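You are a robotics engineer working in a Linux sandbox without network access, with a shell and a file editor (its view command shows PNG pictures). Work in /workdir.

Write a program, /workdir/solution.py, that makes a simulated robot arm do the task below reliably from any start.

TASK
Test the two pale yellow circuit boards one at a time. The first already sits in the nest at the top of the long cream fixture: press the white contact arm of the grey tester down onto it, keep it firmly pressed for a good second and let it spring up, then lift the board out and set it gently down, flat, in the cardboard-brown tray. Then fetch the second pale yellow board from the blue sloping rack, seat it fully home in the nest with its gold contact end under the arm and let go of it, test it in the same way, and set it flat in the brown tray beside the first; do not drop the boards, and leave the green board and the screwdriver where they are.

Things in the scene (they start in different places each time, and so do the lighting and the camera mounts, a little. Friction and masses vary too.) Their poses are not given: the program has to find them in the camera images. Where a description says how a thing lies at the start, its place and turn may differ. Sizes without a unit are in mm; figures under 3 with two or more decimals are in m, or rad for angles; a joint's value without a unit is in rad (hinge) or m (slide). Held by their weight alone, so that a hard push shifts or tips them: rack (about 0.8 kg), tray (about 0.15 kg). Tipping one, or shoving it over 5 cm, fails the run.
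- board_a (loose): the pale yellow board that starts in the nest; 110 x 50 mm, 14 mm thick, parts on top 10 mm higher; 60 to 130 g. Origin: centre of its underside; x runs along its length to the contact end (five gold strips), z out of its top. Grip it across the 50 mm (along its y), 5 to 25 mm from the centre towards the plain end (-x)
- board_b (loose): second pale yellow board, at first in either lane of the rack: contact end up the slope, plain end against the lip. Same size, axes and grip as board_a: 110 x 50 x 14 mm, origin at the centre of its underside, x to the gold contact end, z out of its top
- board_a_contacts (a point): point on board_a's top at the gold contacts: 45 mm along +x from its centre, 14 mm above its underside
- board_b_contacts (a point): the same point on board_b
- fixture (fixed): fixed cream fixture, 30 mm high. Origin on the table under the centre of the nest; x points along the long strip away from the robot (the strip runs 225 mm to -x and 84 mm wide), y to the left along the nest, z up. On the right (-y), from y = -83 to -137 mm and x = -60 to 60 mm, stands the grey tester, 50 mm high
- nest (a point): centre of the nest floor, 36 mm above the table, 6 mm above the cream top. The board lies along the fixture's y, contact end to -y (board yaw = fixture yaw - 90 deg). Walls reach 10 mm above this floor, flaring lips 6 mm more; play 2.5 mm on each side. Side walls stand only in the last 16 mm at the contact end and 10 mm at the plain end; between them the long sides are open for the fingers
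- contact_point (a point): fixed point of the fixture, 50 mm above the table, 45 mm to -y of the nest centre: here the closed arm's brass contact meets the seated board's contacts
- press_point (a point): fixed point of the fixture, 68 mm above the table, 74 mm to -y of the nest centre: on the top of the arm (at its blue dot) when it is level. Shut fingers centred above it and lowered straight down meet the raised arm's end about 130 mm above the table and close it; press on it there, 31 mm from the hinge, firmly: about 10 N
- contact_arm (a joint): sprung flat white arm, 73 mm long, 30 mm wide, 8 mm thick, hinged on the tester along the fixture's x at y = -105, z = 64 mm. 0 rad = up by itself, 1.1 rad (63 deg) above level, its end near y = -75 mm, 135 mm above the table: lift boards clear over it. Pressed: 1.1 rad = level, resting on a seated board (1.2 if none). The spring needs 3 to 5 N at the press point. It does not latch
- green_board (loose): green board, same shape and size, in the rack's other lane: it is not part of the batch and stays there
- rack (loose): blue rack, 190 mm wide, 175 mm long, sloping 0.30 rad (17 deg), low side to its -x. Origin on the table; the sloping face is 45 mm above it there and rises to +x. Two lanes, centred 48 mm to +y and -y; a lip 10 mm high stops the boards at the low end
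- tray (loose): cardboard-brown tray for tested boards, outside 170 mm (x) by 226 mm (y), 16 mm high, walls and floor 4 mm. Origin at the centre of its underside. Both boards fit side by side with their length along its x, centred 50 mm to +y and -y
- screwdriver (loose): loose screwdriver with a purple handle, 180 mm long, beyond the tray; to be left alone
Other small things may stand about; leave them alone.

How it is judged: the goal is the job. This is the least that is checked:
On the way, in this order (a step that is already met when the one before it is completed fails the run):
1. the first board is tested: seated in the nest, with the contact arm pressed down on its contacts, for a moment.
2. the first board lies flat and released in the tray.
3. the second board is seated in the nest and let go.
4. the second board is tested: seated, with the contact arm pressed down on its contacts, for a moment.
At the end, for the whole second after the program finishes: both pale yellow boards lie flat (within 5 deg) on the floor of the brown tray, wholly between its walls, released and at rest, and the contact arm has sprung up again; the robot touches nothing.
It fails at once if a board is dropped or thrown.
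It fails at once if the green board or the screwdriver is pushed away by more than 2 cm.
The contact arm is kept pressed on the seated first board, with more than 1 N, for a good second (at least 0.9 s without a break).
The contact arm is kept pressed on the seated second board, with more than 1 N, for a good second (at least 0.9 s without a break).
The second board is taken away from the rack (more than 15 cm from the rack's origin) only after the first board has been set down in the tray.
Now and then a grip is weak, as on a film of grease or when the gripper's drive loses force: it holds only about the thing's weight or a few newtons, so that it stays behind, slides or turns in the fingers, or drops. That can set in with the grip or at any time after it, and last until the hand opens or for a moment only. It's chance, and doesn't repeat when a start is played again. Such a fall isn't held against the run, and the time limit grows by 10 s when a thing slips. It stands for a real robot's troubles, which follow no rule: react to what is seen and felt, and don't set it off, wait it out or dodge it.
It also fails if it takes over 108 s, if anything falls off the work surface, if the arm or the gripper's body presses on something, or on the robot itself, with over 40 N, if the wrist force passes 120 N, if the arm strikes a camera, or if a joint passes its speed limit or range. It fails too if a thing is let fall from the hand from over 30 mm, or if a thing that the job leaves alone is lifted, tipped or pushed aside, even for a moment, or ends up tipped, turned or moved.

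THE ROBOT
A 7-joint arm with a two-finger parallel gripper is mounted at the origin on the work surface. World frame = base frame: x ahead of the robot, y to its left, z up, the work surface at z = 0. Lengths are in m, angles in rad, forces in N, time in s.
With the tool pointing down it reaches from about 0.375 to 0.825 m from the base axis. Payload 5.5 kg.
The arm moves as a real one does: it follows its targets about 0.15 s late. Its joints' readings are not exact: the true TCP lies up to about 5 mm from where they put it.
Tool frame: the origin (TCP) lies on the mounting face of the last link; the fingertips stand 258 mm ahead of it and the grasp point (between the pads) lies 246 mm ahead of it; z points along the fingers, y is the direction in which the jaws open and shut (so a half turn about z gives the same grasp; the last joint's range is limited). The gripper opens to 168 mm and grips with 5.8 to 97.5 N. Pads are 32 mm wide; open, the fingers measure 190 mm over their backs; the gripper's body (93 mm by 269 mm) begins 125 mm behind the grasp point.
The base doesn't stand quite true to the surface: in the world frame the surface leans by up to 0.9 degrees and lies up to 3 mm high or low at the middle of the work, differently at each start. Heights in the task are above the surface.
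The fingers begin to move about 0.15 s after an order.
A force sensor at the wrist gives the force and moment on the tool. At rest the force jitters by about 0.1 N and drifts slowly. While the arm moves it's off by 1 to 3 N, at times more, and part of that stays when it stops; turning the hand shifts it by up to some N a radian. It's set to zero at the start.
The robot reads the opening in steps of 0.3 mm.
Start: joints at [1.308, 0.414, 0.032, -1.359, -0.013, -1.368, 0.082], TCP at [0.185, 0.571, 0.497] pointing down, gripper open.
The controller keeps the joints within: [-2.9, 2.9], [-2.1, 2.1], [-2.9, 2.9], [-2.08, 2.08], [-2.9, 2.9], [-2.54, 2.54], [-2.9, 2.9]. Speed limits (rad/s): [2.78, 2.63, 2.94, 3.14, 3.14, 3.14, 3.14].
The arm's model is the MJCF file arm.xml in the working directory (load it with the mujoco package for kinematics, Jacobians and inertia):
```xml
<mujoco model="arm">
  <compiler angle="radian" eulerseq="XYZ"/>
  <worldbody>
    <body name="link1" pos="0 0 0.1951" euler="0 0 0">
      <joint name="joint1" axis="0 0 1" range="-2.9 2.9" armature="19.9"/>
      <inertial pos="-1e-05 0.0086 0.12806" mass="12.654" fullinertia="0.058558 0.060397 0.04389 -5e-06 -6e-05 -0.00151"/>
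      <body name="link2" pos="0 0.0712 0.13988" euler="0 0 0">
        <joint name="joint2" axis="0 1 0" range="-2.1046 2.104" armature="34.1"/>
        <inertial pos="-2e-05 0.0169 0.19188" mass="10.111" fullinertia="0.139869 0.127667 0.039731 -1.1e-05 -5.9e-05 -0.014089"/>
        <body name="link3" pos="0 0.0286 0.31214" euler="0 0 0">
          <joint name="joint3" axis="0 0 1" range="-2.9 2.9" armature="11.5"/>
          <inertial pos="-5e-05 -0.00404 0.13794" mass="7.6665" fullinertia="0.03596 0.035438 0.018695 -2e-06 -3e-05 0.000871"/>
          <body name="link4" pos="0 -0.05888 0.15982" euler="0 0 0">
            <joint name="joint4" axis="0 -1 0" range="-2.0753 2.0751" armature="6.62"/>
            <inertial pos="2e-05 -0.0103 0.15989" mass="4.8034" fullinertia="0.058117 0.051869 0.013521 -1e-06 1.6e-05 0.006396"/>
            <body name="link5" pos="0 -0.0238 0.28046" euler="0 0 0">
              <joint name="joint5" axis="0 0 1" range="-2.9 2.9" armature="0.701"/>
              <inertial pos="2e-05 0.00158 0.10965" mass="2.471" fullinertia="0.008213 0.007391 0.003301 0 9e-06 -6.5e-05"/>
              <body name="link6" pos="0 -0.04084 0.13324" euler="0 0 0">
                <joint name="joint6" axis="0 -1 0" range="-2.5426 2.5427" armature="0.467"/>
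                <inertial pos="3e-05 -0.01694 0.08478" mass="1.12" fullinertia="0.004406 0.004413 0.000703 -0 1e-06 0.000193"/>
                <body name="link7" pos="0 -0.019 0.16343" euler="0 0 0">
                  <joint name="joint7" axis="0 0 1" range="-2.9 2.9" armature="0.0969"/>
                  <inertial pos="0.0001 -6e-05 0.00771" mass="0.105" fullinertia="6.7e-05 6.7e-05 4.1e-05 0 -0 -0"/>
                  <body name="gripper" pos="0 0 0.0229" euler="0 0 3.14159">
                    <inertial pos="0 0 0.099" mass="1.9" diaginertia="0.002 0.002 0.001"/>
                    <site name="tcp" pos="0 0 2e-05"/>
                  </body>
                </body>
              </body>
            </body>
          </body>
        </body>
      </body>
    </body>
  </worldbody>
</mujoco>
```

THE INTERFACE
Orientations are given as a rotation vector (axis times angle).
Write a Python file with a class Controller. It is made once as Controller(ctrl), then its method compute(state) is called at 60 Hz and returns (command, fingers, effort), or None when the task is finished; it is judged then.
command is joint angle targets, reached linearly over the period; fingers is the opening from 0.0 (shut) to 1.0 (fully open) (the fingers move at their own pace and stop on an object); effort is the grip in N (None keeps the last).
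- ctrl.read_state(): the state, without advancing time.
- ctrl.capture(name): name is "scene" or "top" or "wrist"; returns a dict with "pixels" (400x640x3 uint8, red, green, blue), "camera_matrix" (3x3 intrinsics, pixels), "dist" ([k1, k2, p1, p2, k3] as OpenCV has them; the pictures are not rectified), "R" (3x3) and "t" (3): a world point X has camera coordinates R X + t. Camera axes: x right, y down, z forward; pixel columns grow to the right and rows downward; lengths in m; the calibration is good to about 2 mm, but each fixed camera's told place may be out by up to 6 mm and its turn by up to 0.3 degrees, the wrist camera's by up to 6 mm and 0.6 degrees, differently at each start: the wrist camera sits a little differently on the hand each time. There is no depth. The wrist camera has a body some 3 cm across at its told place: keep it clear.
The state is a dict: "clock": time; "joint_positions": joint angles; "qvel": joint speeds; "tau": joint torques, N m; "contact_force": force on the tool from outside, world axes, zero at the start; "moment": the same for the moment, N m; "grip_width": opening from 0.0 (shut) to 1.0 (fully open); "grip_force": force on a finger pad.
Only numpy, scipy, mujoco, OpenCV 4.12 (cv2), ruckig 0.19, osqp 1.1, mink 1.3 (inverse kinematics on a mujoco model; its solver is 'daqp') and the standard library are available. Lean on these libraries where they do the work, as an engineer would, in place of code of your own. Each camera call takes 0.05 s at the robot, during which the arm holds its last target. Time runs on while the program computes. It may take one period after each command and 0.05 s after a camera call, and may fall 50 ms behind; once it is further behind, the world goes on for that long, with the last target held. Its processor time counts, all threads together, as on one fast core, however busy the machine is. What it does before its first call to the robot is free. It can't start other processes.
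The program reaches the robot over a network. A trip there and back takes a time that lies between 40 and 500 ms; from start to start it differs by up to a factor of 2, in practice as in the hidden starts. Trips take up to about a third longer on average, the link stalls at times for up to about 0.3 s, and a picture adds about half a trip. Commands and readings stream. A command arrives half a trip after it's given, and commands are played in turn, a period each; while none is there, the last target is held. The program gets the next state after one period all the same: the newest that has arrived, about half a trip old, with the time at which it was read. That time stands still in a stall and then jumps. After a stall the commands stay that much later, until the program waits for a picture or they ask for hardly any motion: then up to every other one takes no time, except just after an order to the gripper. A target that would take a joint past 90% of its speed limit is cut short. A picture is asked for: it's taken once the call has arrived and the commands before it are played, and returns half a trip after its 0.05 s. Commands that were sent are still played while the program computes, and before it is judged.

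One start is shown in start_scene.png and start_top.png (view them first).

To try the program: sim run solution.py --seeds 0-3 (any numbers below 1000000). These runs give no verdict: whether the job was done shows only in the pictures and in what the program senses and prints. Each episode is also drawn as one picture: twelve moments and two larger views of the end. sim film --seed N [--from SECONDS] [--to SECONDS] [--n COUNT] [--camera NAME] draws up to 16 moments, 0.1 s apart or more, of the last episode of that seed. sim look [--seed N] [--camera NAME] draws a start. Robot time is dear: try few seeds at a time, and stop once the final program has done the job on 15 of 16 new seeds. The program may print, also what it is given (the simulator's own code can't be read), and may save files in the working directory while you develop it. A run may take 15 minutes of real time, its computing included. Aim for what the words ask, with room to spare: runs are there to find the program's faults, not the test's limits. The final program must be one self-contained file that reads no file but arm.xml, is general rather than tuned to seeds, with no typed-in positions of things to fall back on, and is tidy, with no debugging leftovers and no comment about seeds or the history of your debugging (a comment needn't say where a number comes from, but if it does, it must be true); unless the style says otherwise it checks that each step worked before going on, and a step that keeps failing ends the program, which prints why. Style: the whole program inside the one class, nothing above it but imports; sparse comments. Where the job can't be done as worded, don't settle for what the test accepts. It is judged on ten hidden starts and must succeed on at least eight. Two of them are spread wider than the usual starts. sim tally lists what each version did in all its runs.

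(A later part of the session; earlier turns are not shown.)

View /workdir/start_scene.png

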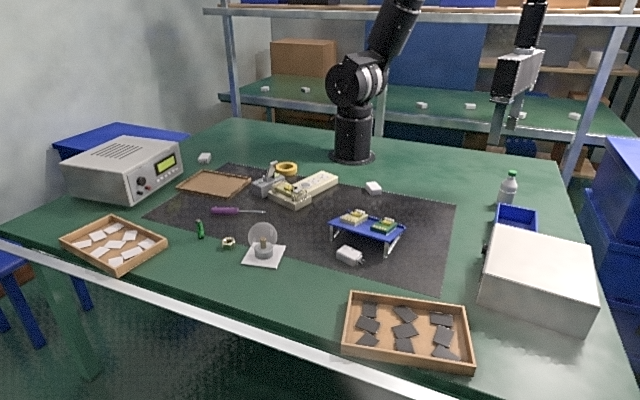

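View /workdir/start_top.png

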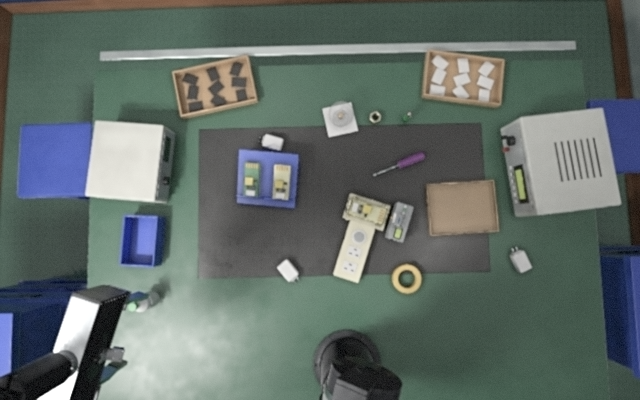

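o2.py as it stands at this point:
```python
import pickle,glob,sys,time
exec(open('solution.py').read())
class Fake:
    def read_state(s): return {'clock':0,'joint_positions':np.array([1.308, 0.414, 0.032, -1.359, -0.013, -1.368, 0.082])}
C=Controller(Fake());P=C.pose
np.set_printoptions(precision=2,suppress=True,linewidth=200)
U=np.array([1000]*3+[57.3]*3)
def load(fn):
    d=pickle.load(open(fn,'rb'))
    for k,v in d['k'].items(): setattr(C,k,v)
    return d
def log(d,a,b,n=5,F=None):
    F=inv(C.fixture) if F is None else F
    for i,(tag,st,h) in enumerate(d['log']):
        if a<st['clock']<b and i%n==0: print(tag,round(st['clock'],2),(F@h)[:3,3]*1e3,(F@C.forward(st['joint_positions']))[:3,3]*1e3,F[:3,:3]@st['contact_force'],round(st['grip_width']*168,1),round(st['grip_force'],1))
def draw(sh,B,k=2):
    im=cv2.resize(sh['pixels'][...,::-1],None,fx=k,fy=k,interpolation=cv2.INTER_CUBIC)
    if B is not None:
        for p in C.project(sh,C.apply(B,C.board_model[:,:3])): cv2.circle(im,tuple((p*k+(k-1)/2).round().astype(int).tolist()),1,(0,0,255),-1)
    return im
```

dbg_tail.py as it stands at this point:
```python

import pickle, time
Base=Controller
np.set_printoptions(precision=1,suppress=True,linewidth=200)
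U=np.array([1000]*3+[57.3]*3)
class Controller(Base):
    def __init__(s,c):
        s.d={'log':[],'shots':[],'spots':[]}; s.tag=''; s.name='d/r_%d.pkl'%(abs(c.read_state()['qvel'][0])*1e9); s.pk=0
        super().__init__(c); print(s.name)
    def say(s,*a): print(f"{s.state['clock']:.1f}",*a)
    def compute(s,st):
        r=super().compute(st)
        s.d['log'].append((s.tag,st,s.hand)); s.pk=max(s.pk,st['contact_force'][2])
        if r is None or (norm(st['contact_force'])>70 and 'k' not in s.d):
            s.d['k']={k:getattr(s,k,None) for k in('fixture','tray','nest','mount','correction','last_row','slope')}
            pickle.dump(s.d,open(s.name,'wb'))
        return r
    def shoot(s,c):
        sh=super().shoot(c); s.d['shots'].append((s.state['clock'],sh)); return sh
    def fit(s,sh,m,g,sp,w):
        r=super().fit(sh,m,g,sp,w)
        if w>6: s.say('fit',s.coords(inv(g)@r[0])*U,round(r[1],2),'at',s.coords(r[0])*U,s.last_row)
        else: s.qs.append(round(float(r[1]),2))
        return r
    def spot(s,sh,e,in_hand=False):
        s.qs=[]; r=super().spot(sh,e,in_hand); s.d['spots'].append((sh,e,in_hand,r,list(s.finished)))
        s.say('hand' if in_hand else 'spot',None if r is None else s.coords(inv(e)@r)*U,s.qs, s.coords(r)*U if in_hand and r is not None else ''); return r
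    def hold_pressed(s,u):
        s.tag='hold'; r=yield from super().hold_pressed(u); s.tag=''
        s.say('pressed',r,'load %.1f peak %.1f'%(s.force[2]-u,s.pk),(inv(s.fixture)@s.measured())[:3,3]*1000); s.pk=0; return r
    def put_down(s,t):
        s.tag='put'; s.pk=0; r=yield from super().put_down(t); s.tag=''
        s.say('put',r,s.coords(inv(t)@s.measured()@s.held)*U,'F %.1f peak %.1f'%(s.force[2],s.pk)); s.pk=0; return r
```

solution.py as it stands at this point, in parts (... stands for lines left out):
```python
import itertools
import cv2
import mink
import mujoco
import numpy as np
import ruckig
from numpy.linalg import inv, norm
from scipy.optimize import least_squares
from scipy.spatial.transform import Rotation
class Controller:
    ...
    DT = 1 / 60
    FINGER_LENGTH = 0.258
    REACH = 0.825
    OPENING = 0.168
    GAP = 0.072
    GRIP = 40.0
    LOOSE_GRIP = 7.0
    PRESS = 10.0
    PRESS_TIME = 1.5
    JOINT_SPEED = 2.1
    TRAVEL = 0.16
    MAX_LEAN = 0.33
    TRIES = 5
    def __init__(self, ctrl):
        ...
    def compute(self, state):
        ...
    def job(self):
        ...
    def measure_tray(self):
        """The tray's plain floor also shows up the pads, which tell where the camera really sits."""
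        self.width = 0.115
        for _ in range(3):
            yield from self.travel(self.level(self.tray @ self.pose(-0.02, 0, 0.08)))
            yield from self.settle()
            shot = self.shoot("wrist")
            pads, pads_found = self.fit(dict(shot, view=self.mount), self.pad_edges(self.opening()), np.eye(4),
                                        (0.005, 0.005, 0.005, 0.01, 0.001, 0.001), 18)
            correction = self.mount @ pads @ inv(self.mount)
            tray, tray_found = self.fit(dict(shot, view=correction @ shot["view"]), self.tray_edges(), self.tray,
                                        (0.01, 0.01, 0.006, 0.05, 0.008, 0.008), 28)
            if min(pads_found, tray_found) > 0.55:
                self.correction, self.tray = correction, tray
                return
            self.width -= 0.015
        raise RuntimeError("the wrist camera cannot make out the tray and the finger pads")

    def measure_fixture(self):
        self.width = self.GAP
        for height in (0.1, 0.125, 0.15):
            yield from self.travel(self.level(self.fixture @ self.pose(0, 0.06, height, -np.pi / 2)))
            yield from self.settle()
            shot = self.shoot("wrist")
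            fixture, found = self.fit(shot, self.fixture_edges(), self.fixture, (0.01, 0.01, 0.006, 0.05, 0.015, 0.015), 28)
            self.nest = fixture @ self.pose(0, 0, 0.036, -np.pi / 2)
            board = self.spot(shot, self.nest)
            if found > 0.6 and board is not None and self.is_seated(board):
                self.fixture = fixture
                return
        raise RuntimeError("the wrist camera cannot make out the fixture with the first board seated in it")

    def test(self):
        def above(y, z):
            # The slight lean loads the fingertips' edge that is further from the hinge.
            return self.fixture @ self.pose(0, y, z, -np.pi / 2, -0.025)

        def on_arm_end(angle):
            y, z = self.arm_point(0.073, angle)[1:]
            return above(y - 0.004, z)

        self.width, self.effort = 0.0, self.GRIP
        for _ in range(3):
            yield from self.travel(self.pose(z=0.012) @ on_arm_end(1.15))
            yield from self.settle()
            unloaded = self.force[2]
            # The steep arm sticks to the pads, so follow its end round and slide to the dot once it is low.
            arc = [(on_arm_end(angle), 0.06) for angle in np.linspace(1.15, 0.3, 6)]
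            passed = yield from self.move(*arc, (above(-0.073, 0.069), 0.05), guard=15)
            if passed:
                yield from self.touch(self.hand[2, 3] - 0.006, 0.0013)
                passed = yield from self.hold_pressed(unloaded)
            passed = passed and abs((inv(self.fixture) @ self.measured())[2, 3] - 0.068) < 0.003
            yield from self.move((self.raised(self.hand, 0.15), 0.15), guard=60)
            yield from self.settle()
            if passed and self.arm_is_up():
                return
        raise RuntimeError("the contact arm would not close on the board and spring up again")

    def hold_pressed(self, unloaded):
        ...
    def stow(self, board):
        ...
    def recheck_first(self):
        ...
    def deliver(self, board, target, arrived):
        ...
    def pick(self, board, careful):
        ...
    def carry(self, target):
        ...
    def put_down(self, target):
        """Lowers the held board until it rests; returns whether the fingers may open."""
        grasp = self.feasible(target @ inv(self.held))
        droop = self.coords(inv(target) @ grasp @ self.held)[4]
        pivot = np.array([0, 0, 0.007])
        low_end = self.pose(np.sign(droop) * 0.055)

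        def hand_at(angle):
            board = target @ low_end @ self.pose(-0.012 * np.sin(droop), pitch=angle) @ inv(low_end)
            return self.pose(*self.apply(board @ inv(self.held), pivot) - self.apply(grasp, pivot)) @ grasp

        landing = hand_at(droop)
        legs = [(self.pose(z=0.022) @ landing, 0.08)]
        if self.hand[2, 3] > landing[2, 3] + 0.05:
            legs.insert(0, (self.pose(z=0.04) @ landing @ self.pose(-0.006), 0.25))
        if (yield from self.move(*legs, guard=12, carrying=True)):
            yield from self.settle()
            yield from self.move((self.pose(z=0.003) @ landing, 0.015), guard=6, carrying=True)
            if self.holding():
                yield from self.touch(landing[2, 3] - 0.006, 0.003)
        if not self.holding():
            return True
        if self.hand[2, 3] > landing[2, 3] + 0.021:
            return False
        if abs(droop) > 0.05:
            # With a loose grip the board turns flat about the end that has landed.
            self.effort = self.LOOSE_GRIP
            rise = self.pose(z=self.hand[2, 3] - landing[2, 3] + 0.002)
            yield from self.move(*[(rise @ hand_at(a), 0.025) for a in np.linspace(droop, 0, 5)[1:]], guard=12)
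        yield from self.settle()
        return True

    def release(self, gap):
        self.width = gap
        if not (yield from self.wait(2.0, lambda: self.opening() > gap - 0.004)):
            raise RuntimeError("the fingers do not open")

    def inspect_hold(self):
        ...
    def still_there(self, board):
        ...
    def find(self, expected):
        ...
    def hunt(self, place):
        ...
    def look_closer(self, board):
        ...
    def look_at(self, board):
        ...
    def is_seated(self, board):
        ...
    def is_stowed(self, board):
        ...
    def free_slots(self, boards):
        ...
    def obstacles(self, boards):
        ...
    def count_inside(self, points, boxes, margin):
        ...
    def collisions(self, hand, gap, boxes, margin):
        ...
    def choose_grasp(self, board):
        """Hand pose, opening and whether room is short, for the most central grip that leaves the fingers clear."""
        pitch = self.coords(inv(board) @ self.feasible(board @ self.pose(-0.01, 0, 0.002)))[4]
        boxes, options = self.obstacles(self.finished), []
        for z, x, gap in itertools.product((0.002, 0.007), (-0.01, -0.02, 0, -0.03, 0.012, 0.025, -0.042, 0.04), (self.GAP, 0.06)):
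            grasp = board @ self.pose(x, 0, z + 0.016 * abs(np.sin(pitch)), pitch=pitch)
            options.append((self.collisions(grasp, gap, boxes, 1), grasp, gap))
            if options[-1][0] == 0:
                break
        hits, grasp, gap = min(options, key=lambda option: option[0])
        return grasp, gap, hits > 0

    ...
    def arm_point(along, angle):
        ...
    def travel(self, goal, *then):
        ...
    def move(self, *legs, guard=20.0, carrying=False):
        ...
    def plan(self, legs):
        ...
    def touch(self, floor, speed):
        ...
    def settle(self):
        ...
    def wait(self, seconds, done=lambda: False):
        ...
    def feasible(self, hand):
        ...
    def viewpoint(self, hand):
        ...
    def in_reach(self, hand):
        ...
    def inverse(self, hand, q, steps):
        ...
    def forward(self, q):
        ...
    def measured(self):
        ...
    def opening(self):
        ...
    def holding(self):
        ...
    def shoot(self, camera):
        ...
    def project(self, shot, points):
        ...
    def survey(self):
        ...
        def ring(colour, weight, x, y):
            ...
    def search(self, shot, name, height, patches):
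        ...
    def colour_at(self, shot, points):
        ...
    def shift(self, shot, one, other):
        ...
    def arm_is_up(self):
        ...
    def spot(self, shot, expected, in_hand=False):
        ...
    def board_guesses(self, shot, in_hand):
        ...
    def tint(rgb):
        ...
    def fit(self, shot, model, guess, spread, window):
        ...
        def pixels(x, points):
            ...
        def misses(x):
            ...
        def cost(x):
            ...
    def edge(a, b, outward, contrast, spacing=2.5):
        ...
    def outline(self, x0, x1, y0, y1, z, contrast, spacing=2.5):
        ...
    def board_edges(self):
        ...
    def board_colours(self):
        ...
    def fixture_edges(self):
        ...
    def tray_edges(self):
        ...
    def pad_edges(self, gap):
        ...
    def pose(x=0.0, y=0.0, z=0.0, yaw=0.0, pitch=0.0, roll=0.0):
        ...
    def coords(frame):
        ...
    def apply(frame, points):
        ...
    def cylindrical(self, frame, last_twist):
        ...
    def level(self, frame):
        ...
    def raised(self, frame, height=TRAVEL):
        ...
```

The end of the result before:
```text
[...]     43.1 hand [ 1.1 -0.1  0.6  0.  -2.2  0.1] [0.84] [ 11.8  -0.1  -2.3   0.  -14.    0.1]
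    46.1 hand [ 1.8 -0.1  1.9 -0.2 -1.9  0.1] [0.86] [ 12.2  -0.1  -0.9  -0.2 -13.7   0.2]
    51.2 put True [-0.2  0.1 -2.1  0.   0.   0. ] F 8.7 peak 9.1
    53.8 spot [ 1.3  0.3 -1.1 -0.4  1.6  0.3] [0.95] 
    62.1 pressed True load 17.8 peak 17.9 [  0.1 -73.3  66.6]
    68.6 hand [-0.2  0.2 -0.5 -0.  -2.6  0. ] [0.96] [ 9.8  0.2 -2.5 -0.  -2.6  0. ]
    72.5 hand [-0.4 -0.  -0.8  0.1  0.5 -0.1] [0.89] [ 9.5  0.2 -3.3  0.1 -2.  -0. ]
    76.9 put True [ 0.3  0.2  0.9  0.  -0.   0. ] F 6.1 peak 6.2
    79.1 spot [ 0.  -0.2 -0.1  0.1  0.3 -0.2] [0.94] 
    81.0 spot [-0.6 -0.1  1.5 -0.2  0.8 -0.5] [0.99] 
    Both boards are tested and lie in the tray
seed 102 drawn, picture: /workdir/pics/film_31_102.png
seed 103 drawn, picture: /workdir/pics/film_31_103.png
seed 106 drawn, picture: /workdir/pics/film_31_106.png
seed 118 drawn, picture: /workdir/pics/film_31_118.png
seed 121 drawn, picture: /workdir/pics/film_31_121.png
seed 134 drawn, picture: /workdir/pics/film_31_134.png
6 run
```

```bash
cd /workdir; python - <<'E'
from o2 import *
d=load('d/r_509960.pkl');log(d,10.6,12.6,4);print()
d=load('d/r_429374.pkl');log(d,10.2,12,4);print()
d=load('d/r_746045.pkl');log(d,84.4,87.1,4,inv(C.tray));print();log(d,40.3,47.4,12,inv(C.slope))
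sp=d['spots'];im=[draw(s[0],None,1) for s in sp[4:8]]
cv2.imwrite('m.jpg',np.vstack([np.hstack(im[:2]),np.hstack(im[2:])]))
E
```

View /workdir/m.jpg

```text
 10.64 [  0.05 -82.87 144.64] [ -0.26 -82.5  159.5 ] [-0.4  -1.41  1.46] 0.6 0.0
 10.69 [  0.04 -82.87 144.27] [  0.85 -84.02 157.94] [ 1.31 -1.55  0.89] 0.6 0.0
 10.77 [  0.04 -82.87 144.27] [  0.76 -84.6  153.44] [ 1.62 -0.82  0.32] 0.6 0.0
 10.84 [  0.04 -82.87 144.27] [ -0.53 -83.43 148.58] [ 0.67 -0.29 -0.08] 0.6 0.0
 10.9 [  0.04 -82.87 144.27] [ -1.04 -82.4  146.01] [ 0.74 -0.05 -0.21] 0.6 0.0
 10.97 [  0.04 -82.87 144.27] [ -0.69 -81.94 144.7 ] [ 1.12 -0.02 -0.34] 0.6 0.0
 11.04 [  0.04 -82.87 144.27] [ -0.04 -82.21 144.57] [ 0.98 -0.03  0.54] 0.6 0.0
 11.1 [  0.04 -82.87 144.17] [  0.34 -82.46 144.62] [ 0.91 -0.24  0.34] 0.6 0.0
 11.18 [  0.04 -82.87 143.07] [  0.56 -82.58 144.63] [ 1.09 -0.25  0.28] 0.6 0.0
 11.23 [  0.03 -82.86 140.23] [  0.41 -82.61 144.5 ] [ 0.98 -0.29  0.23] 0.6 0.0
 11.31 [  0.02 -82.85 136.66] [  0.21 -82.54 144.33] [ 0.91 -0.17  0.33] 0.6 0.0
 11.38 [  0.01 -82.74 133.63] [  0.42 -82.63 144.11] [ 0.8  -0.2   0.43] 0.6 0.0
 11.44 [  0.01 -81.56 131.79] [  0.71 -82.72 142.96] [ 1.34 -0.08  0.6 ] 0.6 0.0
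 11.5 [  0.03 -78.65 130.25] [  0.79 -82.72 140.91] [ 1.1  -0.07  0.67] 0.6 0.0
 11.57 [  0.03 -75.18 128.56] [  0.3  -82.57 137.19] [ 1.36  0.07 -0.09] 0.6 0.0
 11.64 [  0.01 -72.32 127.12] [ -0.38 -82.39 134.03] [ 1.   -0.02  0.21] 0.6 0.0
 11.71 [  0.02 -69.86 125.56] [ -0.85 -81.88 131.69] [ 0.4  -1.22 -0.19] 0.6 0.0
 11.73 [  0.03 -66.79 123.38] [ -0.89 -81.3  130.98] [ 0.69 -0.96 -0.22] 0.6 0.0
 11.73 [  0.02 -63.69 121.15] [ -0.89 -81.3  130.98] [ 0.69 -0.96 -0.22] 0.6 0.0
 11.73 [  0.01 -61.46 119.43] [ -0.89 -81.3  130.98] [ 0.69 -0.96 -0.22] 0.6 0.0
 11.97 [  0.02 -59.26 117.3 ] [ -0.42 -71.6  126.34] [ 0.98 -0.02 -0.13] 0.6 0.2
 12.04 [  0.02 -56.42 114.43] [ -0.15 -70.7  126.07] [ 0.35 -0.31  0.4 ] 0.6 0.2
 12.1 [  0.01 -53.87 111.83] [  0.13 -70.4  125.85] [-0.45 -0.55  1.7 ] 0.6 0.7
 12.17 [  0.01 -52.09 109.7 ] [  0.12 -69.18 124.96] [-0.86  1.    5.21] 0.6 2.5
 12.23 [  0.01 -50.13 106.93] [  0.07 -66.68 123.42] [-1.23  2.13  5.53] 0.6 2.9
 12.3 [  0.01 -47.9  103.74] [  0.1  -63.8  121.77] [-1.02  0.66  2.34] 0.6 1.1
 12.37 [  0.   -46.15 101.16] [  0.15 -61.32 119.91] [-1.27  0.04  2.86] 0.6 1.4
 12.43 [  0.   -44.92  98.91] [  0.15 -58.66 117.55] [-1.75  4.24  6.64] 0.6 3.5
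 12.49 [  0.01 -43.46  95.81] [  0.1  -56.17 115.22] [-1.27  7.83 10.73] 0.6 5.3
 12.57 [  0.01 -41.88  92.44] [  0.07 -53.27 112.37] [-2.03  9.16 10.52] 0.6 5.3

 10.21 [  0.13 -82.84 146.67] [  0.06 -79.44 159.24] [-4.44 -0.97  0.26] 0.6 0.0
 10.26 [  0.11 -82.84 144.67] [ -0.41 -80.73 158.41] [-6.25 -0.13 -0.7 ] 0.6 0.0
 10.32 [  0.11 -82.84 144.27] [  0.22 -81.68 157.22] [-4.46 -0.11  1.7 ] 0.6 0.0
 10.41 [  0.11 -82.84 144.27] [  0.89 -82.47 151.64] [-3.79 -0.64 -0.65] 0.6 0.0
 10.47 [  0.11 -82.84 144.27] [  0.02 -81.37 147.03] [-4.67  0.71 -1.37] 0.6 0.0
 10.54 [  0.11 -82.84 144.27] [ -0.93 -80.15 143.47] [-4.52  1.5  -1.48] 0.6 0.0
 10.6 [  0.11 -82.84 144.27] [ -0.75 -80.27 143.02] [-4.65  1.22 -0.54] 0.6 0.0
 10.68 [  0.11 -82.84 144.27] [  0.01 -81.28 143.78] [-4.64  0.53  0.09] 0.6 0.0
 10.74 [  0.11 -82.84 144.27] [  0.59 -81.94 144.48] [-4.22  0.95  0.28] 0.6 0.0
 10.81 [  0.11 -82.84 144.27] [  0.78 -82.19 144.67] [-4.63  0.69 -0.16] 0.6 0.0
 10.88 [  0.11 -82.84 144.17] [  0.71 -82.24 144.55] [-4.4   0.71 -0.1 ] 0.6 0.0
 10.94 [  0.1  -82.84 143.08] [  0.55 -82.21 144.41] [-4.25  0.71 -0.18] 0.6 0.0
 11.0 [  0.07 -82.84 140.23] [  0.5  -82.21 144.35] [-4.5   0.77 -0.17] 0.6 0.0
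 11.07 [  0.04 -82.83 136.66] [  0.49 -82.22 144.3 ] [-4.48  0.84 -0.13] 0.6 0.0
 11.12 [  0.01 -82.73 133.63] [  0.55 -82.27 144.24] [-4.29  0.7   0.13] 0.6 0.0
 11.2 [  0.01 -81.48 131.75] [  0.88 -82.39 143.76] [-4.32  0.99  0.21] 0.6 0.0
 11.28 [  0.02 -78.46 130.15] [  1.22 -82.52 142.4 ] [-4.18  0.5   0.27] 0.6 0.0
 11.34 [  0.02 -74.93 128.44] [  1.38 -82.57 140.53] [-4.45  1.25  0.04] 0.6 0.0
 11.41 [  0.01 -72.14 127.03] [  1.06 -82.46 137.72] [-4.05  1.28 -0.19] 0.6 0.0
 11.47 [  0.01 -69.74 125.48] [  0.23 -82.11 134.58] [-4.25  0.26 -0.44] 0.6 0.0
 11.54 [  0.02 -66.59 123.23] [ -0.68 -80.72 131.7 ] [-4.29 -0.26  0.12] 0.6 0.0
 11.6 [  0.01 -63.45 120.98] [ -1.14 -78.23 129.25] [-4.2   2.61  5.08] 0.6 3.0
 11.68 [ -1.16 -74.89 127.15] [ -1.14 -73.92 126.61] [-4.52 11.47 20.71] 0.6 10.7
 11.73 [ -1.16 -74.89 127.15] [ -0.99 -70.75 124.78] [-6.2  13.06 20.89] 0.6 10.6
 11.81 [ -1.16 -74.89 127.15] [ -1.1  -66.91 122.16] [-5.83 13.7  19.87] 0.6 10.0
 11.88 [ -1.16 -74.89 127.15] [ -1.43 -65.28 121.04] [-0.9  11.09 15.15] 0.6 8.3
 11.93 [ -1.16 -74.89 127.15] [ -0.91 -66.97 122.35] [-8.08 11.45 15.32] 0.6 7.9

put 84.42 [-9.92 48.2  28.  ] [-10.66  47.36  33.12] [ 3.86 -2.11 -0.98] 49.9 40.0
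put 84.5 [-9.92 48.2  28.  ] [-10.72  47.5   29.56] [ 3.64 -1.62 -1.24] 49.9 40.0
put 84.56 [-9.92 48.2  28.  ] [-10.73  47.57  28.24] [ 4.11 -1.55 -0.98] 49.9 40.0
put 84.63 [-9.92 48.2  27.91] [-10.42  47.56  27.91] [ 3.85 -1.89 -0.32] 49.9 40.0
put 84.7 [-9.92 48.19 27.11] [-10.24  47.61  27.91] [ 3.76 -1.76 -0.43] 49.9 40.0
put 84.75 [-9.93 48.18 26.12] [-10.2   47.61  27.89] [ 3.79 -1.56 -0.45] 49.9 40.0
put 84.83 [-9.93 48.17 25.12] [-10.14  47.64  27.89] [ 3.74 -1.5  -0.4 ] 49.9 40.0
put 84.9 [-9.93 48.17 24.12] [-10.04  47.75  27.9 ] [ 3.7  -1.87 -0.29] 49.9 5.8
put 84.96 [-9.94 48.16 23.12] [-9.62 47.84 27.9 ] [ 3.9  -1.8  -0.22] 49.7 40.0
put 85.03 [-9.94 48.15 22.12] [-8.93 48.02 27.76] [ 4.06 -1.59 -0.27] 49.7 40.0
put 85.1 [-9.94 48.14 21.12] [-8.69 48.19 26.94] [ 4.21 -1.59 -0.04] 49.7 40.0
put 85.15 [-9.95 48.13 20.12] [-8.93 48.28 26.06] [ 3.82 -1.56  0.  ] 49.7 40.0
put 85.22 [-9.95 48.12 19.12] [-9.38 48.44 24.56] [ 4.11 -1.83 -0.51] 49.7 40.0
put 85.3 [-9.95 48.11 18.12] [-9.63 48.61 23.15] [ 3.88 -1.81 -0.51] 49.7 40.0
put 85.37 [-9.96 48.1  17.12] [-9.79 48.6  21.98] [ 3.76 -1.92 -0.42] 49.7 40.0
put 85.41 [-9.96 48.09 16.12] [-9.76 48.59 21.36] [ 4.08 -1.64 -0.23] 49.7 40.0
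put 85.49 [-9.97 48.08 15.12] [-9.83 48.53 20.09] [ 3.6  -1.62 -0.  ] 49.7 40.0
put 85.56 [-9.97 48.07 14.12] [-9.75 48.57 19.12] [ 3.55 -1.78  0.11] 49.7 40.0
put 85.63 [-9.97 48.06 13.12] [-9.77 48.51 18.03] [ 3.73 -2.   -0.39] 49.7 40.0
put 85.7 [-9.98 48.06 12.12] [-9.79 48.5  17.  ] [ 3.48 -1.8  -0.51] 49.7 40.0
put 85.76 [-9.98 48.05 11.12] [-9.72 48.48 16.17] [ 3.75 -1.72 -0.29] 49.7 40.0
put 85.83 [-9.98 48.04 10.12] [-9.81 48.5  15.13] [ 3.56 -1.78  0.12] 49.7 40.0
put 85.9 [-9.99 48.03  9.21] [-9.79 48.58 14.  ] [ 3.37 -1.71 -0.38] 49.7 40.0
put 85.96 [-9.99 48.03  9.  ] [-9.8  48.55 13.13] [ 3.41 -1.41 -0.32] 49.7 40.0
put 86.03 [-9.98 48.05 12.05] [-9.84 48.51 12.05] [ 1.93 -1.21  7.  ] 49.7 40.0
put 86.1 [-9.98 48.05 12.05] [-9.63 48.28 11.26] [ 1.58 -1.04 10.41] 49.7 40.0
put 86.16 [-9.98 48.05 12.05] [-9.53 48.1  10.56] [ 0.94 -1.22 11.87] 49.7 40.0
put 86.22 [-9.98 48.05 12.05] [-9.54 48.06 10.14] [-1.04  3.96 53.68] 49.7 40.0
put 86.3 [-9.98 48.05 12.05] [-9.53 48.07 10.06] [ 1.38  1.63 26.58] 49.7 40.0
put 86.37 [-9.98 48.05 12.05] [-9.54 48.07 10.05] [ 1.45  1.8  26.74] 49.7 40.0
put 86.41 [-9.98 48.05 12.05] [-9.57 48.07 10.04] [ 1.4   1.73 26.76] 49.7 40.0
put 86.48 [-9.98 48.05 12.05] [-9.53 48.07 10.06] [ 1.58  1.83 26.92] 49.7 40.0
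put 86.56 [-9.98 48.05 12.05] [-9.53 48.07 10.07] [ 1.62  1.7  26.87] 49.7 40.0
put 86.63 [-9.98 48.05 12.05] [-9.53 48.07 10.05] [ 1.37  1.93 26.8 ] 49.7 40.0
put 86.7 [-9.98 48.05 12.05] [-9.54 48.06 10.05] [ 1.51  1.87 26.83] 49.7 40.0
put 86.77 [-9.98 48.05 12.05] [-9.6  48.07 10.02] [ 1.38  1.9  26.74] 49.7 40.0
put 86.83 [-9.98 48.05 12.05] [-9.53 48.07 10.05] [ 1.39  1.86 26.84] 49.7 40.0
put 86.9 [-9.98 48.05 12.05] [-9.54 48.06 10.06] [ 1.44  1.83 26.59] 49.7 40.0
put 86.96 [-9.98 48.05 12.05] [-9.52 48.07 10.06] [ 1.58  1.82 26.78] 49.7 40.0
put 87.0 [-9.98 48.05 12.05] [-9.54 48.09 10.05] [ 1.37  1.78 26.7 ] 49.7 40.0
put 87.0 [-9.98 48.05 12.05] [-9.54 48.09 10.05] [ 1.37  1.78 26.7 ] 49.7 40.0

 40.33 [-21.99  51.45   4.64] [-21.77  51.37  14.44] [ 3.48 -2.54  0.27] 72.1 0.0
 40.54 [-21.99  51.45   4.42] [-21.92  51.37   7.69] [ 3.72 -1.92  0.28] 72.1 0.0
 40.74 [-21.99  51.45   4.42] [-21.8   50.76   4.27] [ 3.19 -1.95  0.11] 72.1 0.0
 40.93 [-21.99  51.45   4.42] [-21.51  50.9    4.24] [ 3.13 -2.08  0.27] 72.1 0.0
 40.97 [-21.99  51.45   4.42] [-21.51  50.9    4.23] [ 3.06 -1.99  0.28] 72.1 0.0
 41.34 [-21.99  51.45   4.42] [-21.45  50.96   4.26] [ 3.97 -2.03  1.42] 49.9 22.7
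 41.52 [-21.72  51.4    9.28] [-21.45  50.92   4.24] [ 4.17 -2.2   1.45] 49.9 19.0
 41.73 [-21.14  51.29  19.57] [-21.46  50.94   4.28] [ 4.51 -2.75  1.  ] 49.9 19.0
 41.94 [-20.75  51.21  26.36] [-21.94  49.66   8.28] [ 3.83 -1.8  -1.16] 49.9 19.0
 42.13 [-20.75  51.21  26.4 ] [-20.14  48.75  19.4 ] [ 2.73 -2.32 -0.51] 49.9 19.0
 42.33 [-20.75  51.21  26.4 ] [-20.37  51.79  26.38] [ 3.02 -1.92  0.17] 49.9 19.0
put 42.82 [-19.35  51.32  26.13] [-21.38  52.16  26.84] [ 2.8  -2.07 -0.8 ] 49.9 19.0
put 43.0 [-15.7   51.58  25.42] [-21.65  52.3   27.  ] [ 2.8  -2.38 -0.71] 49.9 19.0
put 43.21 [-15.43  51.6   25.36] [-17.46  51.62  27.47] [ 2.88 -2.33  0.05] 49.9 19.0
put 43.41 [-15.43  51.6   25.36] [-14.73  52.    25.4 ] [ 3.09 -2.44 -0.79] 49.9 19.0
put 43.62 [-15.43  51.6   25.36] [-15.64  51.49  24.89] [ 2.7  -1.96 -0.09] 49.9 19.0
put 43.81 [-15.69  51.6   24.52] [-14.97  51.09  25.09] [ 2.96 -1.92 -0.56] 49.9 19.0
put 44.02 [-16.58  51.6   21.65] [-15.48  51.56  25.31] [ 2.95 -1.85 -0.52] 49.9 19.0
put 44.23 [-17.46  51.6   18.79] [-16.17  50.86  24.01] [ 2.93 -2.46 -0.34] 49.9 19.0
put 44.42 [-18.35  51.6   15.92] [-16.51  52.71  21.22] [ 3.1  -1.77 -0.74] 49.9 19.0
put 44.6 [-19.24  51.6   13.06] [-17.78  51.84  18.21] [ 2.99 -2.14 -0.48] 49.9 19.0
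put 44.82 [-20.12  51.6   10.19] [-18.79  51.82  15.01] [ 2.87 -2.03 -0.4 ] 49.9 19.0
put 45.02 [-20.98  51.6    7.41] [-19.71  51.77  12.33] [ 3.07 -2.   -0.45] 49.9 19.0
put 45.21 [-21.15  51.6    6.88] [-20.36  51.78   9.76] [ 2.75 -2.   -0.77] 49.9 19.0
put 45.42 [-21.32  51.6    6.31] [-21.16  51.4    7.31] [ 2.87 -2.17 -0.79] 49.9 19.0
put 45.62 [-21.5   51.6    5.73] [-21.13  51.65   6.86] [ 2.97 -1.78 -0.46] 49.9 19.0
put 45.82 [-21.68  51.6    5.16] [-21.32  51.65   6.3 ] [ 2.84 -1.99 -0.28] 49.9 19.0
put 46.02 [-21.86  51.6    4.59] [-21.56  51.63   5.67] [ 2.9  -2.05 -0.48] 49.9 19.0
put 46.23 [-22.03  51.6    4.01] [-21.76  51.6    5.06] [ 3.1  -2.07 -0.26] 49.9 19.0
put 46.42 [-22.21  51.6    3.44] [-21.82  51.64   4.57] [ 3.35 -2.18  1.82] 49.9 19.0
put 46.62 [-22.03  51.6    4.01] [-21.96  51.66   3.96] [ 3.01 -1.54  4.27] 49.9 19.9
 46.82 [-22.03  51.6    4.01] [-21.72  51.63   3.73] [ 2.19 -2.44 15.41] 49.9 19.7
 47.02 [-22.03  51.6    4.01] [-21.73  51.66   3.73] [ 2.13 -2.11 15.23] 49.9 19.0
 47.23 [-22.03  51.6    4.01] [-21.46  52.19   3.74] [ 7.07  0.36 12.97] 67.0 6.5
```

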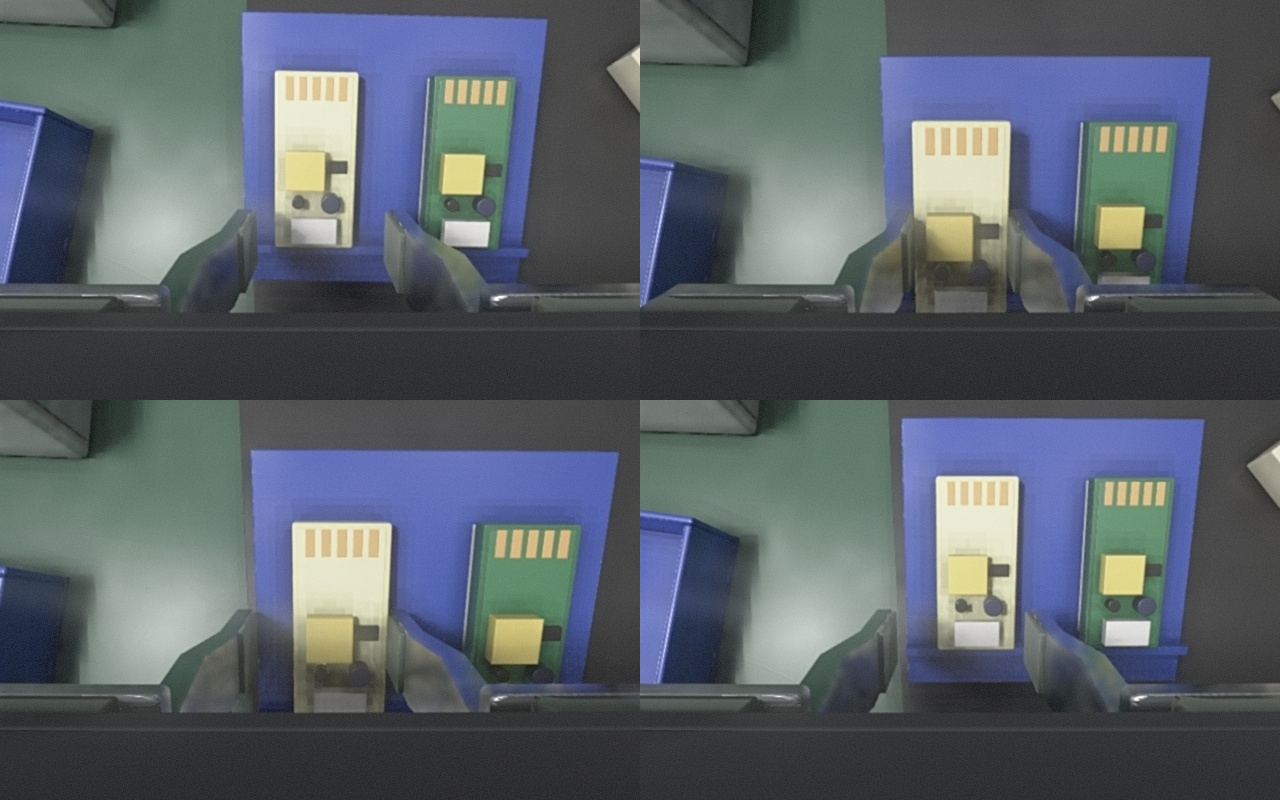

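```bash
cd /workdir; python - <<'E'
s=open('solution.py').read()
def R(a,b,n=1):
    global s
    assert s.count(a)==n,(a,s.count(a))
    s=s.replace(a,b)
R("""        def on_arm_end(angle):
            y, z = self.arm_point(0.073, angle)[1:]
            return above(y - 0.004, z)

""","""        # Pushed straight down, the steep arm jams on the pads. The fingers stroke its end round the hinge instead,
        # gaining on it so that friction helps, and slide back to the dot once it is low.
        stroke = []
        for angle, lead in ((1.2, -0.011), (1.0, -0.002), (0.8, 0.004), (0.62, 0.007), (0.45, 0.008), (0.3, 0.006)):
            _, y, z = self.arm_point(0.073, angle)
            stroke.append((above(y + lead, z), 0.06))
""")
R("self.pose(z=0.012) @ on_arm_end(1.15)","self.pose(z=0.009) @ stroke[0][0]")
R("""            # The steep arm sticks to the pads, so follow its end round and slide to the dot once it is low.
            arc = [(on_arm_end(angle), 0.06) for angle in np.linspace(1.15, 0.3, 6)]
            passed = yield from self.move(*arc, (above(-0.073, 0.069), 0.05), guard=15)
""","""            passed = yield from self.move(*stroke, (above(-0.073, 0.069), 0.06), guard=30)
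""")
R("self.pose(z=0.003) @ landing, 0.015)","self.pose(z=0.0055) @ landing, 0.018)")
R("landing[2, 3] - 0.006, 0.003)","landing[2, 3] - 0.006, 0.0035)")
R("""        yield from self.settle()
        return True

    def release""","""            yield from self.settle()
        # A fingertip may have landed too, and would drag the support along if the fingers opened wide at once.
        yield from self.release(self.opening() + 0.004)
        yield from self.move((self.pose(z=0.004) @ self.hand, 0.03), guard=60)
        return True

    def release""")
R("self.opening() > gap - 0.004","self.opening() > gap - 0.002")
R('"""Lowers the held board until it rests; returns whether the fingers may open."""','"""Lowers the held board until it rests and eases the grip; returns False if it is stopped high up."""')
R("itertools.product((0.002, 0.007)","itertools.product((0.0025, 0.007)")
open('solution.py','w').write(s)
s=open('dbg_tail.py').read()
s=s.replace("        s.tag='hold'; r=","        s.say('stroke peak %.1f'%s.pk); s.pk=0\n        s.tag='hold'; r=")
open('dbg_tail.py','w').write(s)
E
cat solution.py dbg_tail.py > dbg.py; sim run dbg.py --seeds 102,103,106,117 | grep -v ' fit '
```

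```text
seed 102: ran (86.44 s, 0.74 s of it while the program computed)
  peaks (forces smoothed over 0.04 s; joint_speed as a share of its limit): {'wrist_N': 21.07, 'joint_speed': 0.57}
  printed:
    d/r_509960.pkl
    8.8 spot [ 0.1 -0.  -1.7 -0.1  0.2 -0.2] [0.95] 
    16.1 stroke peak 4.4
    17.7 pressed True load 15.5 peak 16.1 [  0.6 -73.1  66.4]
    24.4 hand [ 0.3  0.2 -2.1  0.1 -1.3  0.1] [0.97] [10.3  0.2 -4.6  0.1 -1.3  0.1]
    28.2 hand [-0.2 -0.   0.6  0.1  1.1 -0.2] [0.94] [10.1  0.2 -3.9  0.3 -0.2 -0.1]
    33.3 put True [ 0.3  0.1  0.6  0.  -0.   0. ] F -0.1 peak 6.5
    35.6 spot [ 0.  -0.4 -0.  -0.  -0.2  0.3] [0.99] 
    40.8 spot [-5.6 -3.9  3.7 -2.6  0.7  0.6] [0.3, 0.87] 
    45.4 hand [-0.1  0.3 -0.   0.3 -1.7 -0.2] [0.9] [ 9.9  0.3 -2.5  0.3 -1.7 -0.2]
    48.0 hand [ 0.1  0.1 -0.5 -0.1 -0.5 -0. ] [0.92] [10.   0.3 -3.   0.2 -2.2 -0.2]
    53.7 put True [-0.1  0.2 -2.1 -0.   0.   0. ] F 0.2 peak 16.9
    55.7 spot [ 0.3 -0.5 -1.8 -0.2  0.7 -0. ] [0.93] 
    63.0 stroke peak 5.4
    64.6 pressed True load 9.1 peak 9.3 [  0.6 -73.1  66.4]
    71.1 hand [-0.   0.2 -0.4  0.2 -1.7 -0.1] [0.96] [10.   0.2 -2.9  0.2 -1.7 -0.1]
    74.8 hand [-0.1  0.2  0.2  0.3 -1.1 -0.2] [1.0] [ 9.9  0.2 -2.3  0.3 -1.1 -0.2]
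    80.2 put True [-0.  -0.1  0.5  0.   0.  -0. ] F 0.1 peak 21.4
    82.6 spot [-0.4 -0.   0.7  0.3  0.7  0.7] [1.0] 
    84.8 spot [-0.6 -0.6  1.1 -0.1  0.6 -0.5] [1.0] 
    Both boards are tested and lie in the tray
seed 103: ran (86.18 s, 0.48 s of it while the program computed)
  peaks (forces smoothed over 0.04 s; joint_speed as a share of its limit): {'wrist_N': 18.27, 'joint_speed': 0.55}
  printed:
    d/r_429374.pkl
    8.4 spot [ 0.1 -0.2 -0.8  0.1  0.4 -0.1] [1.0] 
    15.4 stroke peak 5.0
    17.0 pressed True load 7.5 peak 7.7 [  0.6 -73.   67.4]
    23.8 hand [ 0.3  0.  -0.8  0.3 -0.5 -0.1] [0.92] [10.3  0.  -3.3  0.3 -0.5 -0.1]
    27.4 hand [ 0.2  0.3 -0.6  0.  -0.1  0.2] [0.98] [10.2  0.3 -3.1  0.  -0.1  0.2]
    32.4 put True [ 0.1  0.   0.9 -0.  -0.   0. ] F 0.0 peak 14.1
    34.7 spot [ 0.3  0.2  0.7  0.  -0.4  0.8] [1.0] 
    39.7 spot [-6.8 -6.2  1.1 -2.8  0.5 -1.2] [0.28, 0.89] 
    44.5 hand [ 0.4  0.1 -1.6  0.  -1.   0.1] [0.92] [10.8  0.1 -4.5  0.  -5.1  0.1]
    47.8 hand [-0.7 -0.2 -1.   0.2  1.4 -0.1] [0.89] [10.2 -0.  -5.5  0.3 -3.7 -0.1]
    53.1 put True [ 0.5  0.1 -0.1 -0.  -0.   0. ] F -0.3 peak 8.1
    55.3 spot [ 0.2 -1.  -0.7  0.3  0.7 -0.6] [0.99] 
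    62.1 stroke peak 4.5
    63.8 pressed True load 7.1 peak 7.1 [  0.6 -73.1  67.4]
    70.9 hand [ 0.1 -0.1 -0.2  0.2 -0.9 -0.1] [0.92] [10.1 -0.1 -2.7  0.2 -0.9 -0.1]
    74.2 hand [ 0.2  0.2  0.3 -0.1 -1.   0.2] [0.98] [10.2  0.2 -2.2 -0.1 -1.   0.2]
    79.4 put True [ 0.1  0.1  0.4 -0.  -0.   0. ] F -0.3 peak 18.1
    81.9 spot [-0.3 -0.   0.2 -0.1  0.4  0. ] [1.0] 
    84.5 spot [-1.4 -0.2  1.2 -0.2  1.8 -0.5] [1.0] 
    Both boards are tested and lie in the tray
seed 106: ran (83.6 s, 0.49 s of it while the program computed)
  peaks (forces smoothed over 0.04 s; joint_speed as a share of its limit): {'wrist_N': 26.23, 'joint_speed': 0.55}
  printed:
    d/r_746045.pkl
    7.9 spot [ 0.  -0.1 -0.3 -0.   0.2  0.1] [0.94] 
    14.4 stroke peak 4.6
    16.1 pressed True load 9.1 peak 9.6 [  0.4 -73.2  67.7]
    22.9 hand [ 0.1 -0.  -0.1 -0.  -1.2  0.1] [0.92] [10.1 -0.  -2.6 -0.  -1.2  0.1]
    26.2 hand [-0.1  0.1 -1.  -0.2 -0.9  0. ] [0.95] [ 9.9  0.1 -3.5 -0.2 -0.9  0. ]
    31.5 put True [ 0.   0.1  0.9 -0.  -0.   0. ] F 0.3 peak 27.5
    34.0 spot [-0.2  0.2  0.5 -0.2 -0.6  0.9] [0.93] 
    39.1 spot [ 3.   3.2  2.1 -1.2  0.4  0.3] [0.9] 
    43.7 hand [-0.6 -0.1  0.4 -0.1 -1.9  0.1] [0.83] [ 9.4 -0.1 -2.1 -0.1 -1.9  0.1]
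    46.6 hand [-0.  -0.   0.2  0.1  0.2  0.1] [0.92] [ 9.4 -0.1 -1.9  0.  -1.7  0.1]
    52.2 put True [ 0.   0.1 -0.9  0.   0.   0. ] F 0.3 peak 11.9
    54.2 spot [ 0.2 -0.1 -0.8 -0.   0.8 -0.1] [0.99] 
    60.9 stroke peak 5.5
    62.5 pressed True load 9.8 peak 9.9 [  0.5 -73.6  67.7]
    69.4 hand [ 0.  -0.1  0.6 -0.  -1.9  0. ] [0.91] [10.  -0.1 -1.9 -0.  -1.9  0. ]
    72.6 hand [-0.2  0.1 -0.6 -0.1  0.3  0. ] [0.91] [ 9.8  0.  -2.6 -0.2 -1.6  0. ]
    77.5 put True [ 0.2  0.2  1.5  0.  -0.   0. ] F 0.4 peak 10.5
    79.7 spot [-0.2 -0.   0.3 -0.2  0.   0.4] [0.94] 
    81.8 spot [-0.8 -0.1 -0.3 -0.1  0.6 -0.8] [1.0] 
    Both boards are tested and lie in the tray
seed 117: ran (101.18 s, 0.81 s of it while the program computed)
  peaks (forces smoothed over 0.04 s; joint_speed as a share of its limit): {'wrist_N': 12.31, 'joint_speed': 0.55}
  printed:
    d/r_619637.pkl
    8.5 spot [ 0.   0.2 -1.4 -0.2  0.4  0.5] [1.0] 
    16.0 stroke peak 5.3
    17.5 pressed True load 7.9 peak 7.8 [  0.5 -73.   66.6]
    24.2 hand [ -0.6  -1.9 -12.8  -1.2  -2.2   0.2] [0.85] [  9.4  -1.9 -15.3  -1.2  -2.2   0.2]
    29.6 put True [ 0.   0.2 -1.3  0.  -0.   0. ] F 0.5 peak 5.5
    The grip is not secure; taking a new one
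    30.1 spot [ 0.6 -0.6 -1.2 -0.7 -1.3  0.1] [0.95] 
    33.2 hand [-0.3  0.3 -1.6 -0.6 -0.7  0. ] [0.95] [ 9.7  0.3 -4.1 -0.6 -0.7  0. ]
    37.5 hand [-0.1 -0.2 -0.1  0.3  0.  -0.2] [0.9] [ 9.6  0.1 -4.2 -0.3 -0.7 -0.2]
    43.1 put True [ 0.5 -0.2 -0.3  0.  -0.  -0. ] F 0.3 peak 9.7
    45.5 spot [ 0.5 -0.5  0.2  0.6 -0.2  0.6] [0.95] 
    50.2 spot [ 2.3 -3.2  3.  -2.3  1.6  0.8] [0.51, 0.87] 
    54.9 hand [-0.1  0.4 -0.2  0.1 -2.1 -0.2] [0.78, 0.79, 0.79, 0.79, 0.78, 0.79, 0.79, 0.73, 0.71, 0.2, 0.32, 0.41, 0.54, 0.48, 0.52] [ 9.9  0.4 -2.7  0.1 -2.1 -0.2]
    58.4 hand [ 0.   0.1  0.3 -0.3  0.3  0.1] [0.91] [ 9.9  0.5 -2.4 -0.3 -1.9 -0.1]
    64.6 put True [-0.   0.3 -2.5 -0.   0.   0. ] F 0.3 peak 9.2
    67.3 spot [ 0.5 -0.7 -1.1 -0.2  1.4  0.1] [0.96] 
    75.1 stroke peak 4.6
    78.1 pressed True load 11.9 peak 12.3 [  0.4 -73.   66.5]
    85.2 hand [-0.4  0.4 -0.5 -0.1 -2.4 -0.1] [0.93] [ 9.6  0.4 -3.  -0.1 -2.4 -0.1]
    89.3 hand [-0.3 -0.2 -0.6  0.4  0.3 -0.2] [0.87] [ 9.4  0.2 -3.7  0.3 -2.1 -0.3]
    94.8 put True [ 0.2  0.   0.6  0.  -0.  -0. ] F 0.2 peak 10.8
    97.3 spot [ 0.1 -0.4  0.9  0.2  0.8  0.4] [0.98] 
    99.5 spot [-0.6 -0.8  1.1 -0.1  0.5 -0.8] [0.98] 
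    Both boards are tested and lie in the tray
seed 102 drawn, picture: /workdir/pics/film_35_102.png
seed 103 drawn, picture: /workdir/pics/film_35_103.png
seed 106 drawn, picture: /workdir/pics/film_35_106.png
seed 117 drawn, picture: /workdir/pics/film_35_117.png
4 run
```

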